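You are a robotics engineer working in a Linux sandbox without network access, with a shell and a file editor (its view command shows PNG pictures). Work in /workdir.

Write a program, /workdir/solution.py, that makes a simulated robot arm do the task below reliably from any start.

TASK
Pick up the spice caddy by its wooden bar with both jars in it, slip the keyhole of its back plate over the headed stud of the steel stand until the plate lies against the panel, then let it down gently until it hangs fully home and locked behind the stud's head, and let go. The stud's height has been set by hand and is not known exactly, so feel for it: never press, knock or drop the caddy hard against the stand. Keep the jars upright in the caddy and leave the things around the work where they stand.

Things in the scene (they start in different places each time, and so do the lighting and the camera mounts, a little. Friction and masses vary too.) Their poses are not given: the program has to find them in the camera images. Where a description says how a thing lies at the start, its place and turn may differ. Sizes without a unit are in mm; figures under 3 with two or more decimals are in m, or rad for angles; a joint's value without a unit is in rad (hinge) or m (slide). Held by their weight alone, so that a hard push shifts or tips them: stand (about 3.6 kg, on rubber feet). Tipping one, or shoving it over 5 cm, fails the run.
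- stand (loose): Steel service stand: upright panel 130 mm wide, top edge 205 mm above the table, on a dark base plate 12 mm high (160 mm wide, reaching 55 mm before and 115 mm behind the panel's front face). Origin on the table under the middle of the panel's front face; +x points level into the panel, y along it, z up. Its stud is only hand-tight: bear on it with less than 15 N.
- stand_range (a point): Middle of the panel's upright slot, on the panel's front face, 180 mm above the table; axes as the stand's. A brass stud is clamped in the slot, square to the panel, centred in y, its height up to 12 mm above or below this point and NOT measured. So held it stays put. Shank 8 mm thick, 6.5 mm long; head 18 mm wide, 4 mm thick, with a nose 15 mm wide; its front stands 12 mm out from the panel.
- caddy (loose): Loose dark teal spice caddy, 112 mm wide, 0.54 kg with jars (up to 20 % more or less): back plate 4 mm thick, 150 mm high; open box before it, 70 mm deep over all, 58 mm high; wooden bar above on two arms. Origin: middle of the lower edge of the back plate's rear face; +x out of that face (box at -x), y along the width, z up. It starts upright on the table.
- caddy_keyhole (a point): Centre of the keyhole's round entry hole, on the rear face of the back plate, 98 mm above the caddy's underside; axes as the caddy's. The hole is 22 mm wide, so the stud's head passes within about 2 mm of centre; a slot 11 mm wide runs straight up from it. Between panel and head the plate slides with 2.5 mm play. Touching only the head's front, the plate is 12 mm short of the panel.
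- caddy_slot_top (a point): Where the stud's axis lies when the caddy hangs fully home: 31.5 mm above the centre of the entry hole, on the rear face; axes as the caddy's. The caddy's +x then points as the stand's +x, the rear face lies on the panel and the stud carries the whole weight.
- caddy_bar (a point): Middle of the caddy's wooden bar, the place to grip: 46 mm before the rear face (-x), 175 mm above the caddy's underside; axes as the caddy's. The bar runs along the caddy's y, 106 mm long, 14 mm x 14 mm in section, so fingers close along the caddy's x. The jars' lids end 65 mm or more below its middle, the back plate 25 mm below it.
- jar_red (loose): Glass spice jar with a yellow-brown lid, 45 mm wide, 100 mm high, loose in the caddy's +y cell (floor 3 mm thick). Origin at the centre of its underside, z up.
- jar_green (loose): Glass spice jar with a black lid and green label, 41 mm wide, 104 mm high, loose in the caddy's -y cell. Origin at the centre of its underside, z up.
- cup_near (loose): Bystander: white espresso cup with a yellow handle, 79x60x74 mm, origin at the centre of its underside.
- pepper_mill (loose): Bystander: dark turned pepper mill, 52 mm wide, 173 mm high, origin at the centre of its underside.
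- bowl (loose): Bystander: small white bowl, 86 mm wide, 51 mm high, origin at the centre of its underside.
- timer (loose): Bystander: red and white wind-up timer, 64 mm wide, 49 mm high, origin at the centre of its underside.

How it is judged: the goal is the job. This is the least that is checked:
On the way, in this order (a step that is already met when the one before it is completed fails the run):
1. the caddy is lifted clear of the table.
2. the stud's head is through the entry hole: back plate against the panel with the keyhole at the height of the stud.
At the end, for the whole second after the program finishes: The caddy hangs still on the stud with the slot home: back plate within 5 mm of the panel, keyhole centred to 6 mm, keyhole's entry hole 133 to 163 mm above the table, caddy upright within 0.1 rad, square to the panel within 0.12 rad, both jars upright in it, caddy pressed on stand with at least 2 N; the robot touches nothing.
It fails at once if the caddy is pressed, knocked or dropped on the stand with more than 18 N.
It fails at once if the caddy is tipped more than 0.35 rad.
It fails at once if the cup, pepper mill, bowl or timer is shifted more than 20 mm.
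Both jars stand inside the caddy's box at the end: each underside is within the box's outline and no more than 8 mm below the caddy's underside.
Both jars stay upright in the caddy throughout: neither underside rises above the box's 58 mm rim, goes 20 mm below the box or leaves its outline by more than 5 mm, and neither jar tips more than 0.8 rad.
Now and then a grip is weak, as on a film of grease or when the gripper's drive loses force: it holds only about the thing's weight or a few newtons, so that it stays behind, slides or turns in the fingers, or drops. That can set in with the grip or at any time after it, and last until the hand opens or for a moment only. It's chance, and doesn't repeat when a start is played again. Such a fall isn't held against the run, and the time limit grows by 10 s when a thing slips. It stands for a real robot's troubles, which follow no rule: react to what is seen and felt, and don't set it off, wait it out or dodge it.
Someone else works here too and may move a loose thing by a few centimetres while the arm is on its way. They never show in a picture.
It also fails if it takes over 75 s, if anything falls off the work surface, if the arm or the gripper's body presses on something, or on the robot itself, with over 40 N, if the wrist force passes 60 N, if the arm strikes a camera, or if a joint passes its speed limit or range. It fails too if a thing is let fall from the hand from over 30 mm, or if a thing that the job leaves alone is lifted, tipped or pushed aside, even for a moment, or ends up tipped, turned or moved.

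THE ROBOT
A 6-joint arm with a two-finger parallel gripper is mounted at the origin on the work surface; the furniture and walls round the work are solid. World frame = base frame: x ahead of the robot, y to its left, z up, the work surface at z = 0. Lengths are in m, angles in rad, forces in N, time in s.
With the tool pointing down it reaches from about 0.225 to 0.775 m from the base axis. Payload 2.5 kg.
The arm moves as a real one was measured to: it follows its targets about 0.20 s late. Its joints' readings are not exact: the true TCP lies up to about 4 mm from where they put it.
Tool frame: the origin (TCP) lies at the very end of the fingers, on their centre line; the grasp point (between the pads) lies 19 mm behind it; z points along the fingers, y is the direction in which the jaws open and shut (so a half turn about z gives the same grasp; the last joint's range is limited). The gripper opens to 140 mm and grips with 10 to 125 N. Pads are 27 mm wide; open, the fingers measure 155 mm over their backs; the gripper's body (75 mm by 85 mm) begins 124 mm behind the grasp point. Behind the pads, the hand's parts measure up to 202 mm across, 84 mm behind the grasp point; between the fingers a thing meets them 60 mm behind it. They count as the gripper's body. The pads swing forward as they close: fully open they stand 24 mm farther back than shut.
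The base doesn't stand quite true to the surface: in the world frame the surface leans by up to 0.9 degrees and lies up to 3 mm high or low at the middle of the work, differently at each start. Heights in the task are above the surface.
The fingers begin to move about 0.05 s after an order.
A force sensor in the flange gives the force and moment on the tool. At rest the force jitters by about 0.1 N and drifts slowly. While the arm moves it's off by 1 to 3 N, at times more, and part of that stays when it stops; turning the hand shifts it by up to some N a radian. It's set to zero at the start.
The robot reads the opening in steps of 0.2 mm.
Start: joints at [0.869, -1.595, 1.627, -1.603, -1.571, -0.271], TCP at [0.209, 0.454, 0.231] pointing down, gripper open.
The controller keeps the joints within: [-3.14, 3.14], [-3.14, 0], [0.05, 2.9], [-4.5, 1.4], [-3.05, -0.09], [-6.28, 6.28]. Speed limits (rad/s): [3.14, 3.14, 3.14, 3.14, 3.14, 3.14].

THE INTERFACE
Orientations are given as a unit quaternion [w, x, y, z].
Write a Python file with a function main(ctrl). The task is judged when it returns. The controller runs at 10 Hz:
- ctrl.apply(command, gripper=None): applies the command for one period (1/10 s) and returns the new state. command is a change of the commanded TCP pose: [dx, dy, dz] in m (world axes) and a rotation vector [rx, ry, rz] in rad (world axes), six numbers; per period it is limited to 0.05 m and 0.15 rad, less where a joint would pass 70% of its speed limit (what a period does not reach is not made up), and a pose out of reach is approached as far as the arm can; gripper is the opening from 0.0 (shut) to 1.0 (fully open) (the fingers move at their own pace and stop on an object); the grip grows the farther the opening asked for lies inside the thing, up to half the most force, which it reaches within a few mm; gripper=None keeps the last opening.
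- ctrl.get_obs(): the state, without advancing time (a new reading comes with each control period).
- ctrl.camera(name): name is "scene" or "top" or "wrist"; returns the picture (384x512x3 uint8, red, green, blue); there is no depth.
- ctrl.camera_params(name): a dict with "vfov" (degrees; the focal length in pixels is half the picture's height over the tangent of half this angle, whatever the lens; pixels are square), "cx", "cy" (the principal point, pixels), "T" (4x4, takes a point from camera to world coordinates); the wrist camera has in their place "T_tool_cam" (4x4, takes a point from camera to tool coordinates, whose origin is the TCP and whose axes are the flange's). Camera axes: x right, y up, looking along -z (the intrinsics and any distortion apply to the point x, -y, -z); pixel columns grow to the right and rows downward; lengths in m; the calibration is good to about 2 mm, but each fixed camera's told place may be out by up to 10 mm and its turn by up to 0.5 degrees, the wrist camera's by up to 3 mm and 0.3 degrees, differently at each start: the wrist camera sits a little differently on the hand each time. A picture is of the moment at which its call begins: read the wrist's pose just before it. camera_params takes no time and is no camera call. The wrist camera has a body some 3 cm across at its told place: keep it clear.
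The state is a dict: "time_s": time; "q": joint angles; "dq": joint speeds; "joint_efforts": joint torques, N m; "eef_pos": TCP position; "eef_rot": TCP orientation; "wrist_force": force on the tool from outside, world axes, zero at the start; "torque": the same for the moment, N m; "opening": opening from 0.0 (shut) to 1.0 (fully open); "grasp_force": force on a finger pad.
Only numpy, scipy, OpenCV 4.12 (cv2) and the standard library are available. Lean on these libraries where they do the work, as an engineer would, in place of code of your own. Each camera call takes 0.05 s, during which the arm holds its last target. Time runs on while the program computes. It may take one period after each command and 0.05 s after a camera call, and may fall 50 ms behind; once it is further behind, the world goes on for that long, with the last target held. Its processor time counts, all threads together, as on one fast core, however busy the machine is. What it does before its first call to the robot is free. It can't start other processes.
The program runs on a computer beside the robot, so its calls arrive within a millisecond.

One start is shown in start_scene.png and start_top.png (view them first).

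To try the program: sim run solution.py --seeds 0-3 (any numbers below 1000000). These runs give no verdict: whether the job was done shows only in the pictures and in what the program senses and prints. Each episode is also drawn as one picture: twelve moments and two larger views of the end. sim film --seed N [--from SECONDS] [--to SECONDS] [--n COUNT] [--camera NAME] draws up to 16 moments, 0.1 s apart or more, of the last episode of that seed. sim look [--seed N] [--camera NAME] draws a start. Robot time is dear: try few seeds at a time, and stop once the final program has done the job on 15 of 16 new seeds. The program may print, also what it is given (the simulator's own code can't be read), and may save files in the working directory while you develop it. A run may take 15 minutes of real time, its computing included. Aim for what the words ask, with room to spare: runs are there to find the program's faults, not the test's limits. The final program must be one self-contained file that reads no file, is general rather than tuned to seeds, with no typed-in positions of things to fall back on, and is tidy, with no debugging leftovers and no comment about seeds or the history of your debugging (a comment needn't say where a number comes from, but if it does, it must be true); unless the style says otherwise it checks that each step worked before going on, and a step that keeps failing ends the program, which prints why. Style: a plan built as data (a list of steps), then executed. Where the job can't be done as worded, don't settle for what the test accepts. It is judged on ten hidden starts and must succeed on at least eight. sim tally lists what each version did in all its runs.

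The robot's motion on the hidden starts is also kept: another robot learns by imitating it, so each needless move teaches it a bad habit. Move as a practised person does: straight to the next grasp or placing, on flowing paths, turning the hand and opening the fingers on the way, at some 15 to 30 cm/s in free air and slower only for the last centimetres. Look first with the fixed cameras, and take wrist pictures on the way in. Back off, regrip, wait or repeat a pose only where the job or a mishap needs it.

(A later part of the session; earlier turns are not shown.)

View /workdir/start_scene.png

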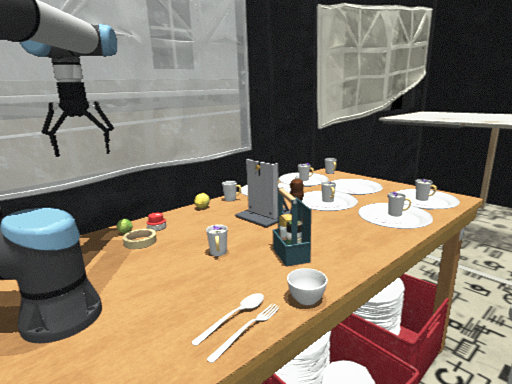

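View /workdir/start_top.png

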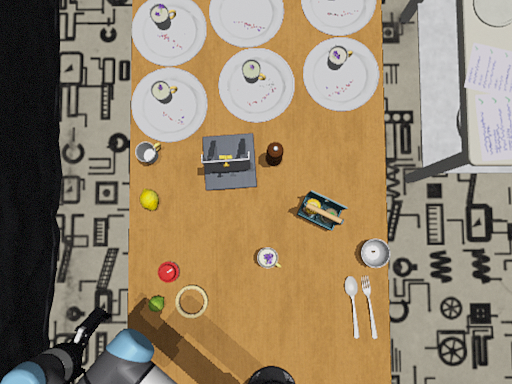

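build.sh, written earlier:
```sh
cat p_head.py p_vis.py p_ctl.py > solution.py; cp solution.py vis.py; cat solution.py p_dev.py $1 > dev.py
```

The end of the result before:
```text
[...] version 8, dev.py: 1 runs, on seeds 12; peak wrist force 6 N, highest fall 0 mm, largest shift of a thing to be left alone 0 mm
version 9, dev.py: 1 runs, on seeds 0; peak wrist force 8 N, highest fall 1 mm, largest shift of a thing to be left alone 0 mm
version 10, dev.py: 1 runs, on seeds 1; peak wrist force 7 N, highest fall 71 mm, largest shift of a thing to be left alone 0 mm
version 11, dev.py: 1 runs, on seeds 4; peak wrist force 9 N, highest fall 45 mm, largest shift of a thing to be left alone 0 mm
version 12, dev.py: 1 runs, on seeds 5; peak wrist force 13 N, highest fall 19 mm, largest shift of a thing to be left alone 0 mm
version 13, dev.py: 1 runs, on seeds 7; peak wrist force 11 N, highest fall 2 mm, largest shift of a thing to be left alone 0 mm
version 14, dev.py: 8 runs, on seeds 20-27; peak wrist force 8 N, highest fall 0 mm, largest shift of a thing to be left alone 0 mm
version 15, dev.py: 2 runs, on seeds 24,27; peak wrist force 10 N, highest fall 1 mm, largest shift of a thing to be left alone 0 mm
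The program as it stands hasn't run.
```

```bash
cd /workdir && sh build.sh && md5sum solution.py && sim run solution.py --seeds 100-103
```

```text
33e7788b3e50ac1fca6b70e2ca579f80  solution.py
seed 100: ran (1.8 s)
  peaks (forces smoothed over 0.04 s; joint_speed as a share of its limit): {'wrist_N': 0.03, 'joint_speed': 0.0}
  printed:
    0.0 s, survey: the caddy is not upright in the top picture
    0.1 s, survey: the caddy is not upright in the top picture
    0.3 s, survey: the caddy is not upright in the top picture
    0.5 s, survey: the caddy is not upright in the top picture
    Giving up: 'survey' keeps failing.
seed 101: ran (15.45 s)
  peaks (forces smoothed over 0.04 s; joint_speed as a share of its limit): {'wrist_N': 6.63, 'joint_speed': 0.35}
  printed:
    14.1 s: the caddy hangs home on the stud.
seed 102: ran (16.4 s)
  peaks (forces smoothed over 0.04 s; joint_speed as a share of its limit): {'wrist_N': 6.19, 'joint_speed': 0.33}; upsets: ['stand was moved 26 mm at 8.6 s']
  printed:
    15.1 s: the caddy hangs home on the stud.
seed 103: ran (15.35 s)
  peaks (forces smoothed over 0.04 s; joint_speed as a share of its limit): {'wrist_N': 6.9, 'joint_speed': 0.45}; upsets: ['stand was moved 18 mm at 7.2 s']
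  printed:
    14.0 s: the caddy hangs home on the stud.
seed 100 drawn, picture: /workdir/pics/film_53_100.png
seed 101 drawn, picture: /workdir/pics/film_53_101.png
seed 102 drawn, picture: /workdir/pics/film_53_102.png
seed 103 drawn, picture: /workdir/pics/film_53_103.png
4 run
```

```bash
cd /workdir && sim look --seed 100 --camera top; cat p_vis.py; cat t1.py; ls data | head -80
```

```text
picture: /workdir/pics/look_6.png
# ---------------------------------------------------------------- geometry

def pose(rot=None, pos=(0, 0, 0)):
    T = np.eye(4)
    T[:3, 3] = pos
    if rot is not None:
        T[:3, :3] = rot
    return T


def twist(x):
    """Pose from a shift and a rotation vector."""
    return pose(Rotation.from_rotvec(x[3:]).as_matrix(), x[:3])


def between(A, B):
    """The twist x for which A @ twist(x) is B."""
    D = np.linalg.solve(A, B)
    return np.r_[D[:3, 3], Rotation.from_matrix(D[:3, :3]).as_rotvec()]


def level(x, y, yaw, z=0.0):
    return twist([x, y, z, 0, 0, yaw])


def yaw_of(T):
    return np.arctan2(T[1, 0], T[0, 0])


def shifted(T, x=0.0, y=0.0, z=0.0):
    """T moved along the world's axes."""
    return pose(pos=(x, y, z)) @ T


def apart(A, B):
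    """Shift and rotation vector, in world axes, that take pose A to pose B."""
    return np.r_[B[:3, 3] - A[:3, 3], Rotation.from_matrix(B[:3, :3] @ A[:3, :3].T).as_rotvec()]


def moved(T, change):
    return pose(Rotation.from_rotvec(change[3:]).as_matrix() @ T[:3, :3], T[:3, 3] + change[:3])


def extent(change):
    """How far a change of pose moves things near the hand, in m."""
    return np.linalg.norm(change[:3]) + 0.15 * np.linalg.norm(change[3:])


def transform(T, points):
    return points @ T[:3, :3].T + T[:3, 3]


def box(x, y, z):
    """Lower and upper corner of a box from its extents in mm."""
    return np.sort(np.array([x, y, z], float).T, axis=0) * MM


def first_hit(eye, points, boxes):
    """Where each ray eye -> point first enters a box (1 = at the point, inf = nowhere)."""
    ray = (points - eye)[:, None, None, :]
    t = (boxes - eye) / np.where(np.abs(ray) < 1e-9, 1e-9, ray)
    enter, leave = t.min(2).max(2), t.max(2).min(2)
    return np.where((enter < leave) & (leave > 0), enter, np.inf).min(1)


# ------------------------------------------------------------------ vision

TEAL, WOOD, STEEL, BRIGHT = range(4)    # colour channels, each high on the thing it is named for


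class Shape:
    """A thing as boxes, with points along its outline and round its contrasting top faces."""

    def __init__(self, boxes, channel, outlined, tops, spacing):
        self.boxes = np.array(boxes)
        rows = []
        for corners in outlined:
            for along, a, b in ((0, 1, 2), (1, 0, 2), (2, 0, 1)):
                for i, j in np.ndindex(2, 2):
                    rows += self._edge(corners, along, (a, i), (b, j), channel, True, spacing)
        for corners, sides, top_channel, step in tops:
            for side in sides.split():
                a = "xy".index(side[1])
                rows += self._edge(corners, 1 - a, (a, side[0] == "+"), (2, 1), top_channel, False, step)
        self.point, self.tangent, self.face_a, self.face_b, self.channel, self.outline = map(np.array, zip(*rows))

    @staticmethod
    def _edge(corners, along, face_a, face_b, channel, outline, spacing):
        start, axes = corners[0].copy(), np.eye(3)
        normals = []
        for axis, upper in (face_a, face_b):
            start[axis] = corners[int(upper), axis]
            normals.append(axes[axis] * (1 if upper else -1))
        length = corners[1, along] - corners[0, along]
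        count = int(length / (spacing * MM))
        return [(start + axes[along] * length * (k + 0.5) / count, axes[along], *normals, channel, outline)
                for k in range(count)]

    def edges(self, view, T):
        """The edge points in sight at pose T: model point, pixel, inward image normal, channel."""
        eye = np.linalg.solve(T, view.T)[:3, 3]
        sight = eye - self.point
        one_face = ((sight * self.face_a).sum(1) > 0) != ((sight * self.face_b).sum(1) > 0)
        beside = np.where(self.outline[:, None], self.face_a, -0.1 * self.face_a) + self.face_b
        hit = first_hit(eye, self.point + beside * MM, self.boxes)
        world = transform(T, self.point)
        keep = np.where(self.outline, one_face & np.isinf(hit), hit > 1) & view.sees(world)
        inward = -(self.face_a + self.face_b * self.outline[:, None])[keep]
        point, pixel = self.point[keep], view.project(world[keep])
        along = view.project(transform(T, point + self.tangent[keep] * MM)) - pixel
        normal = along[:, ::-1] * [1, -1] / np.linalg.norm(along, axis=1, keepdims=True)
        inside = view.project(transform(T, point + inward * MM)) - pixel
        normal *= np.sign((normal * inside).sum(1, keepdims=True))
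        return point, pixel, normal, self.channel[keep]

    def in_sight(self, camera, T):
        return len(self.edges(camera, T)[0]) >= 70


BAR = box((-53, -39), (-53, 53), (168, 182))
PLATE = box((-4, 0), (-56, 56), (0, 150))
TRAY = box((-70, 0), (-56, 56), (0, 58))
RIM = box((-71.2, -4), (-57.5, 57.5), (56, 58))
ARMS = [box((-54, -38), (53 * s, 56 * s), (58, 182.5)) for s in (1, -1)]
JARS = box((-60, -14), (-50, 50), (58, 105))
CADDY = Shape([BAR, PLATE, TRAY, RIM, JARS, *ARMS], TEAL, [PLATE, TRAY, RIM, *ARMS],
              [(box((-51, -41), (-52.2, 53), (168, 182)), "-y", WOOD, 1.2),
               (box((-51, -41), (53, 56), (58, 182.5)), "-y", TEAL, 1.2),
               (box((-52, -40), (-56, -53), (58, 182.5)), "-y", TEAL, 2.4)], 5)

BASE = box((-54.3, 114.7), (-79.6, 79.6), (3, 12))
PANEL = box((0, 4), (-65, 65), (12, 205))
FLANGES = [box((4, 23), (61.3 * s, 65 * s), (12, 205)) for s in (1, -1)]
STAND = Shape([BASE, PANEL, *FLANGES], STEEL, [BASE, PANEL, *FLANGES],
              [(box((-0.3, 4.3), (-65, 65), (12, 205)), "-x +x", BRIGHT, 4)]
              + [(box((5, 23), (61.1 * s, 65.3 * s), (12, 205)), "-y +y", BRIGHT, 2.5) for s in (1, -1)], 7)


def hand_boxes(opening):
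    """The parts of the hand that can hide things from the wrist camera, in the tool frame."""
    half = opening / MM / 2
    return np.array([box((-20, 19), (-45, 45), (-230, -154))] + [
        part for s in (1, -1) for part in (
            box((-15, 14), (s * (half + 1), s * (half + 10)), (-70, 1)),
            box((-15, 15), (s * (half + 3), s * (half + 17)), (-125, -58)),
            box((-15, 14), (s * (half + 10), s * (0.6 * half + 43)), (-160, -80)))])


class Camera:
    """A camera at a pose, with the things known to block its sight."""

    def __init__(self, params, T, blockers=()):
        self.params, self.T, self.blockers = params, np.array(T), list(blockers)
        self.focal = PICTURE[1] / 2 / np.tan(np.radians(params["vfov"]) / 2)
        self.centre = np.array([params["cx"], params["cy"]])

    def project(self, points):
        local = (points - self.T[:3, 3]) @ self.T[:3, :3]
        return local[..., :2] * [1, -1] * (self.focal / -local[..., 2:]) + self.centre

    def on_plane(self, pixel, z):
        u, v = (np.asarray(pixel) - self.centre) / self.focal
        ray = self.T[:3, :3] @ [u, -v, -1]
        return self.T[:3, 3] + ray * (z - self.T[2, 3]) / ray[2]

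    def sees(self, points):
        pixel = self.project(points)
        clear = ((pixel > 6) & (pixel < np.array(PICTURE) - 7)).all(1)
        for T, boxes in self.blockers:
            back = np.linalg.inv(T)
            clear &= first_hit(transform(back, self.T[:3, 3]), transform(back, points), boxes) > 1
        return clear


class View(Camera):
    """A camera with the picture it took."""

    def __init__(self, camera, image):
        super().__init__(camera.params, camera.T, camera.blockers)
        self.image = image.astype(np.float32)
        sample = self.image[::6, ::6].reshape(-1, 3)
        warmth = sample[:, 0] / (sample[:, 2] + 10)
        self.table = np.median(sample[warmth >= min(1.3, np.percentile(warmth, 90))], axis=0)
        mix = np.array([[-1, 0.5, 0.5], [1, -0.5, -0.5], [-self.table[2] / self.table[0], 0, 1], [0.15, 0.25, 0.3]])
        self.channels = cv2.GaussianBlur(cv2.transform(self.image, mix), (0, 0), 0.6)

    def steps(self, pixel, normal, channel, reach):
        """Offset along each normal to the steepest rise of its channel, and how steep that is."""
        offsets = np.arange(-reach - 1, reach + 1.01, 0.5)
        line = pixel[:, None] + offsets[:, None] * normal[:, None]
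        side = (normal[:, ::-1] * [1, -1])[:, None]
        profile = sum(cv2.remap(self.channels, (line + k * side).astype(np.float32), None, cv2.INTER_LINEAR)
                      for k in (-1, 0, 1)) / 3
        rows = np.arange(len(pixel))
        profile = profile[rows, :, channel]
        slope = profile[:, 2:] - profile[:, :-2]
        best = slope[:, 1:-1].argmax(1) + 1
        before, peak, after = (slope[rows, best + k] for k in (-1, 0, 1))
        is_peak = (peak >= before) & (peak >= after)
        shift = 0.25 * (after - before) / np.maximum(2 * peak - before - after, 1e-3)
        return offsets[best + 1] + shift * is_peak, peak * is_peak

    @cached_property
    def directions(self):
        """Per channel, the direction of the smoothed gradient, fading out where it is faint."""
        smooth = cv2.GaussianBlur(self.channels, (0, 0), 1.3)
        gx, gy = (cv2.Sobel(smooth, cv2.CV_32F, k, 1 - k, scale=1 / 8) for k in (1, 0))
        size = cv2.magnitude(gx, gy) + 4
        gx, gy = cv2.split(gx / size), cv2.split(gy / size)
        return [cv2.merge(pair) for pair in zip(gx, gy)]


def pixel_rates(view, T, point):
    """How the points' pixels move with a twist of T: n x 2 x 6."""
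    pixel = view.project(transform(T, point))
    moves = [np.broadcast_to(axis, point.shape) for axis in np.eye(3)] + [np.cross(axis, point) for axis in np.eye(3)]
    return (view.project(transform(T, point + 1e-5 * np.array(moves))) - pixel).transpose(1, 2, 0) / 1e-5


def sweep(view, shape, T, span, turn):
    """The pose, within a level shift and a turn of T, whose edges lie best on the picture's."""
    ticks = np.arange(-span, span + MM, 4 * MM)
    shifts = np.array(np.meshgrid(ticks, ticks), np.float32).reshape(2, -1).T
    middle = shape.boxes[..., 0].mean()
    best = (-1.0, T)
    for angle in np.linspace(-turn, turn, 2 * round(turn / 0.09) + 1):
        turned = T @ level(middle, 0, angle) @ level(-middle, 0, 0)
        point, pixel, normal, channel = (a[::2] for a in shape.edges(view, turned))
        if len(point) < 15:
            continue
        rates = pixel_rates(view, turned, point)[:, :, :2].astype(np.float32)
        score = 0
        for c in np.unique(channel):
            mine = channel == c
            at = shifts @ rates[mine].transpose(0, 2, 1) + pixel[mine, None].astype(np.float32)
            found = cv2.remap(view.directions[c], at, None, cv2.INTER_NEAREST)
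            score = score + (found @ normal[mine, :, None].astype(np.float32)).sum(0)[:, 0] / len(point)
        if score.max() > best[0]:
            best = (score.max(), turned @ level(*shifts[score.argmax()], 0))
    return best[1]


Fix = namedtuple("Fix", "T cov match")    # pose, covariance of its twist, share of edge points confirmed


def fit(view, shape, T, expected, cov, reaches=(5, 3, 2)):
    """Pull the shape's edges onto the picture's, starting at T, with a Gaussian prior on the pose."""
    prior = np.linalg.inv(cov)
    for reach in reaches:
        point, pixel, normal, channel = shape.edges(view, T)
        if len(point) < 30:
            return Fix(T, cov, 0.0)
        offset, steepness = view.steps(pixel, normal, channel, reach)
        J = np.einsum("ni,nij->nj", normal, pixel_rates(view, T, point))
        trust = np.clip(steepness / 8 - 0.4, 0, 1)
        x, pull = np.zeros(6), prior @ between(T, expected)
        for scale in (0.6 * reach, 0.4 * reach, 0.25 * reach, 0.25 * reach):
            weight = trust / (1 + ((offset - J @ x) / scale) ** 2)
            info = prior + J.T @ (weight[:, None] * J)
            x = np.linalg.solve(info, pull + J.T @ (weight * offset))
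        T = T @ twist(x)
    return Fix(T, np.linalg.inv(info), np.mean((np.abs(offset - J @ x) < 0.9) & (trust > 0.3)))


def spread(*sigmas):
    return np.diag(np.square(sigmas))


# How uncertain a pose is: along x, y, z and about x, y, z.
ON_TABLE = spread(0.03, 0.03, 0.005, 0.008, 0.008, 0.3)
FLAT = spread(0.03, 0.03, 0.002, 0.003, 0.003, 0.3)
LOOSE = spread(0.02, 0.02, 0.02, 0.05, 0.05, 0.1)
PUSHED = spread(0.05, 0.05, 0.0005, 0.002, 0.002, 0.5)

STUD_RANGE = 0.180 + np.arange(-14, 14.1, 1.0) * MM
STUD_RINGS = np.array([[-x, r * np.cos(a), r * np.sin(a)] for x, r in ((6.5, 9), (10.5, 9), (12, 7.5))
                       for a in np.linspace(0, 2 * np.pi, 32, endpoint=False)]) * MM


def sight_stud(view, stand):
    """The height of the stud on the panel and its variance, or None if it does not show."""
    middle = stand @ pose(pos=(0, 0, STUD_RANGE.mean()))
    if not view.sees(transform(middle, STUD_RINGS[::8])).all():
        return None
    rings = view.project(transform(middle, STUD_RINGS))
    hull = cv2.convexHull(rings.astype(np.float32), returnPoints=False)[:, 0]
    pixel = rings[hull]
    chord = np.roll(pixel, -1, 0) - np.roll(pixel, 1, 0)
    normal = chord[:, ::-1] * [1, -1] / np.linalg.norm(chord, axis=1, keepdims=True)
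    normal *= np.sign(((pixel.mean(0) - pixel) * normal).sum(1, keepdims=True))
    shank = view.project(middle[:3, 3]) - pixel.mean(0)
    free = normal @ shank > -0.75 * np.linalg.norm(shank)
    rim, normal = STUD_RINGS[hull][free], normal[free]

    tried = view.project(transform(stand, rim + STUD_RANGE[:, None, None] * [0, 0, 1]))
    inner, outer = (cv2.remap(view.channels, (tried + k * normal).astype(np.float32), None, cv2.INTER_LINEAR)[..., WOOD]
                    for k in (1.2, -1.5))
    steel = np.percentile(outer, 30)
    score = (np.clip((inner - steel) / 25, 0, 1) - np.clip((outer - steel) / 25, 0, 1)).mean(1)
    if score.max() < 0.4:
        return None
    place = np.array([0, 0, STUD_RANGE[score.argmax()]])
    prior = np.linalg.inv(spread(0.001, 0.01))
    for _ in range(2):
        offset, steepness = view.steps(view.project(transform(stand, rim + place)), normal, WOOD, 1.5)
        J = np.einsum("ni,nij->nj", normal, pixel_rates(view, stand, rim + place))[:, 1:3]
        weight = np.clip(steepness / 8 - 0.4, 0, 1) / (1 + offset ** 2)
        info = prior + J.T @ (weight[:, None] * J)
        place[1:] += np.linalg.solve(info, J.T @ (weight * offset) - prior @ [place[1], 0])
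    return (place[2], np.linalg.inv(info)[1, 1]) if abs(place[1]) < 2 * MM else None


class Track:
    """A pose estimate and its covariance, which successive fixes refine."""

    def __init__(self, T, cov):
        self.T, self.cov = T, cov

    def loosen(self, cov):
        self.cov = self.cov + cov

    def fuse(self, fix):
        gain = self.cov @ np.linalg.inv(self.cov + fix.cov)
        self.T = self.T @ twist(gain @ between(self.T, fix.T))
        self.cov = self.cov - gain @ self.cov

    def disagrees(self, fix):
        x = between(self.T, fix.T)
        doubt = self.cov + fix.cov + spread(*[0.0007] * 3, *[0.005] * 3)
        return extent(x) > 4 * MM and x @ np.linalg.solve(doubt, x) > 30


def grid(xs, ys, zs):
    return np.array(np.meshgrid(xs, ys, zs)).reshape(3, -1).T * MM


def frame(x0, x1, y, z):
    """Points round a level rectangle, in mm."""
    return np.vstack([grid([x0, x1], np.linspace(-y, y, 6), z), grid(np.linspace(x0, x1, 6), [-y, y], z)])


# How a shape looks from above: its blob's colour, size (pixels) and middle (x, z), and weighted patches of colour.
Looks = namedtuple("Looks", "shape colour size middle patches")
CADDY_WALLS = np.vstack([frame(-66, -4, 52, [50]), grid([-2], np.linspace(-50, 50, 5), [100, 145])])
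CADDY_LOOKS = Looks(CADDY, "teal", 30, (-0.03, 0.06), [
    ("teal", 0.5, CADDY_WALLS), ("dark", 0.7, CADDY_WALLS), ("warm", 0.8, frame(-82, 12, 70, [30])),
    ("light", 1.0, grid([-49, -43], np.linspace(-48, 48, 7), [182]))])
STAND_LOOKS = Looks(STAND, "dark", 50, (0.03, 0.012), [
    ("dark", 1.0, frame(-47, 107, 72, [12])), ("warm", 1.0, frame(-63, 123, 88, [6])),
    ("light", 0.7, grid([2], np.linspace(-62, 62, 13), [205])), ("warm", 0.3, grid([-9, 15], [-3, 3], [180]))])


class Overhead:
    """The top picture, sorted into colour classes."""

    def __init__(self, view):
        self.view = view
        smooth = cv2.GaussianBlur(view.image, (0, 0), 0.8)
        total = smooth.sum(2) + 10
        r, g, b = cv2.split(smooth / total[..., None])
        tr, tg, tb = view.table / (view.table.sum() + 10)
        brightness = total / (view.table.sum() + 10)
        warm = np.clip(((r - b) / (tr - tb) - 0.25) / 0.3, 0, 1)
        dark = (1 - warm) * np.clip((1.25 - brightness) / 0.3, 0, 1)
        redder = np.clip((r / (g + 1e-6) - tr / tg) / 0.4, 0, 1)
        self.bare = np.float32((np.abs(r - tr) < 0.07) & (np.abs(g - tg) < 0.03) & (np.abs(brightness - 0.87) < 0.48))
        self.maps = dict(warm=warm, dark=dark, teal=dark * np.clip((g - r) / 0.05, 0, 1) * (b > r),
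                         light=np.clip((brightness - 0.9) / 0.5, 0, 1),
                         brown=np.clip((0.7 - brightness) / 0.2, 0, 1) * redder)
        _, labels, stats, _ = cv2.connectedComponentsWithStats(self.bare.astype(np.uint8))
        top = cv2.convexHull(cv2.findNonZero(np.uint8(labels == 1 + stats[1:, cv2.CC_STAT_AREA].argmax())))
        angles = np.linspace(-1.2, 1.2, 20)
        arc = np.c_[np.cos(angles), np.sin(angles), 0 * angles]
        reach = view.project(np.vstack([0.87 * arc, 0.25 * arc[::-1]])).astype(np.int32)
        self.workspace = cv2.fillPoly(0 * warm, [top], 1) * cv2.fillPoly(0 * warm, [reach], 1)

    def _score(self, looks, places):
        x, y, yaw = places.T[:, :, None]
        cos, sin, total = np.cos(yaw), np.sin(yaw), 0
        for colour, weight, points in looks.patches:
            px, py, pz = points.T
            world = np.stack([x + cos * px - sin * py, y + sin * px + cos * py, 0 * x + pz], -1)
            pixel = self.view.project(world).astype(np.float32)
            total = total + weight * cv2.remap(self.maps[colour], pixel, None, cv2.INTER_LINEAR).mean(1)
        return total / sum(patch[1] for patch in looks.patches)

    def find(self, looks):
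        """The pose of the thing standing upright, or None."""
        blob = cv2.blur(self.maps[looks.colour] * self.workspace, (looks.size, looks.size))
        best_score, best = 0.62, None
        for _ in range(4):
            pixel = cv2.minMaxLoc(blob)[3]
            cv2.circle(blob, pixel, looks.size, 0, -1)
            places = grid(np.linspace(-21, 21, 7), np.linspace(-21, 21, 7), np.arange(-3140, 3140, 157))
            places[:, :2] += self.view.on_plane(pixel, looks.middle[1])[:2]
            places[:, :2] -= looks.middle[0] * np.c_[np.cos(places[:, 2]), np.sin(places[:, 2])]
            for scale in (1, 0.4, 0):
                scores = self._score(looks, places)
                place = places[scores.argmax()]
                places = place + scale * grid(np.linspace(-8, 8, 5), np.linspace(-8, 8, 5), np.linspace(-150, 150, 7))
            if scores.max() > best_score:
                best_score, best = scores.max(), level(*place)
            if best_score > 0.78:
                break
        if best is None or fit(self.view, looks.shape, best, best, FLAT, (3, 2)).match < 0.55:
            return None
        return best

    def find_mill(self):
        """Where the pepper mill stands, or None."""
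        _, strength, _, pixel = cv2.minMaxLoc(cv2.blur(self.maps["brown"] * self.workspace, (15, 15)))
        return self.view.on_plane(pixel, 0.11)[:2] if strength > 0.1 else None

    def mark_bare(self, points):
        cv2.fillPoly(self.bare, [cv2.convexHull(self.view.project(points).round().astype(np.int32))], 1)

    def is_bare(self, points):
        pixel = self.view.project(points).astype(np.float32)
        return cv2.remap(self.bare, pixel[None], None, cv2.INTER_LINEAR).mean() > 0.98
from dbg import *
import glob
L=[(d['top'],d['top_p']) for d in [pickle.load(open(f,'rb')) for f in sorted(glob.glob('data/cap*'))]]
for f in glob.glob('data/run_*')+glob.glob('old/run_2168*'):
    d=pickle.load(open(f,'rb'));L+=[(im,d['tp']) for n,o,im,st in d['shots'] if n=='top']
for im,p in L:
    v=View(Camera(p,p['T']),im);o=Overhead(v);r=[]
    for lk in (CADDY_LOOKS,STAND_LOOKS):
        T=o.find(lk)
        r+=[0,0] if T is None else [o._score(lk,np.array([[T[0,3],T[1,3],yaw_of(T)]]))[0],fit(v,lk.shape,T,T,FLAT,(3,2)).match]
    print(np.array(r),o.find_mill())
cap_1799214967258.pkl
cap_1799214969599.pkl
cap_1799214992867.pkl
cap_1799214992952.pkl
cap_1799214998861.pkl
cap_1799214999321.pkl
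cap_1799215008512.pkl
cap_1799215009901.pkl
cap_1799215015155.pkl
cap_1799215016539.pkl
cap_1799215022411.pkl
cap_1799215022679.pkl
ex1_0.558.pkl
ex1_0.642.pkl
run_219037797.pkl
run_219050398.pkl
```

View /workdir/pics/look_6.png

```bash
cd /workdir && cat dbg.py; ls *.py; cat cap.py 2>/dev/null; python3 -c "
import cv2;print(cv2.imread('pics/look_6.png').shape)"; sim look --help
```

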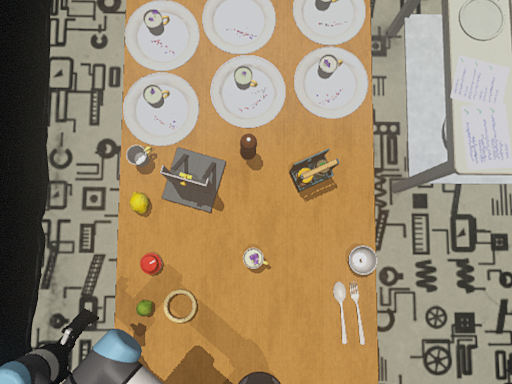

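```text
from vis import *
import pickle,time
np.set_printoptions(precision=2,suppress=True,linewidth=170)
def tcp(o): return pose(Rotation.from_quat(o['eef_rot'],scalar_first=True).as_matrix(),o['eef_pos'])
def wview(im,o,wp): return View(Camera(wp,tcp(o)@wp['T_tool_cam'],[(tcp(o),hand_boxes(o['opening']*.14))]),im)
def draw(v,items,crop=None,s=4):
    im=cv2.resize((255*(v.image/255)**.75).astype(np.uint8),None,fx=s,fy=s,interpolation=cv2.INTER_CUBIC)
    for sh,T in items:
        P,uv,n,ch=sh.edges(v,T)
        if not len(P): continue
        off,st=v.steps(uv,n,ch,2)
        for u,o,k in zip(uv,off,st):
            cv2.circle(im,tuple(((u+.5)*s-.5).round().astype(int)),1 if s<4 else 2,(0,0,255) if k<5.6 else (0,255,0) if abs(o)<.9 else (255,0,0),-1)
    if crop: x,y,w,h=crop; im=im[y*s:(y+h)*s,x*s:(x+w)*s]
    return im
def sheet(t,n,f='m.png'):
    t=list(t)
    while len(t)%n:t.append(t[0]*0)
    cv2.imwrite(f,np.vstack([np.hstack(t[i:i+n]) for i in range(0,len(t),n)])[:,:,::-1])
def show(T): return np.r_[T[:3,3]*1e3,np.degrees(Rotation.from_matrix(T[:3,:3]).as_euler('xyz'))]
GRIP=pose(np.array([[0,1,0],[1,0,0],[0,0,-1.]]),[-.046,0,.156])
cal.py
cal2.py
cap.py
dbg.py
dev.py
ex1.py
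head.py
lg.py
p_dev.py
p_head.py
p_job.py
p_mot.py
p_vis.py
rep.py
solution.py
summ.py
t1.py
t2.py
t3.py
t4.py
t5.py
t6.py
t7.py
t8.py
t9.py
view.py
vis.py
vis0.py
x_a.py
x_b.py
x_probe.py
import pickle, time, numpy as np, os
def main(ctrl):
    d={'obs':ctrl.get_obs()}
    for n in ('scene','top','wrist'):
        d[n]=ctrl.camera(n); d[n+'_p']=ctrl.camera_params(n)
    k=len([f for f in os.listdir('data') if f.startswith('cap')])
    pickle.dump(d,open('data/cap_%d.pkl'%int(time.time()*1000),'wb'))
(384, 512, 3)
usage: sim look [-h] [--seed SEED] [--camera CAMERA]

options:
  -h, --help       show this help message and exit
  --seed SEED
  --camera CAMERA
```

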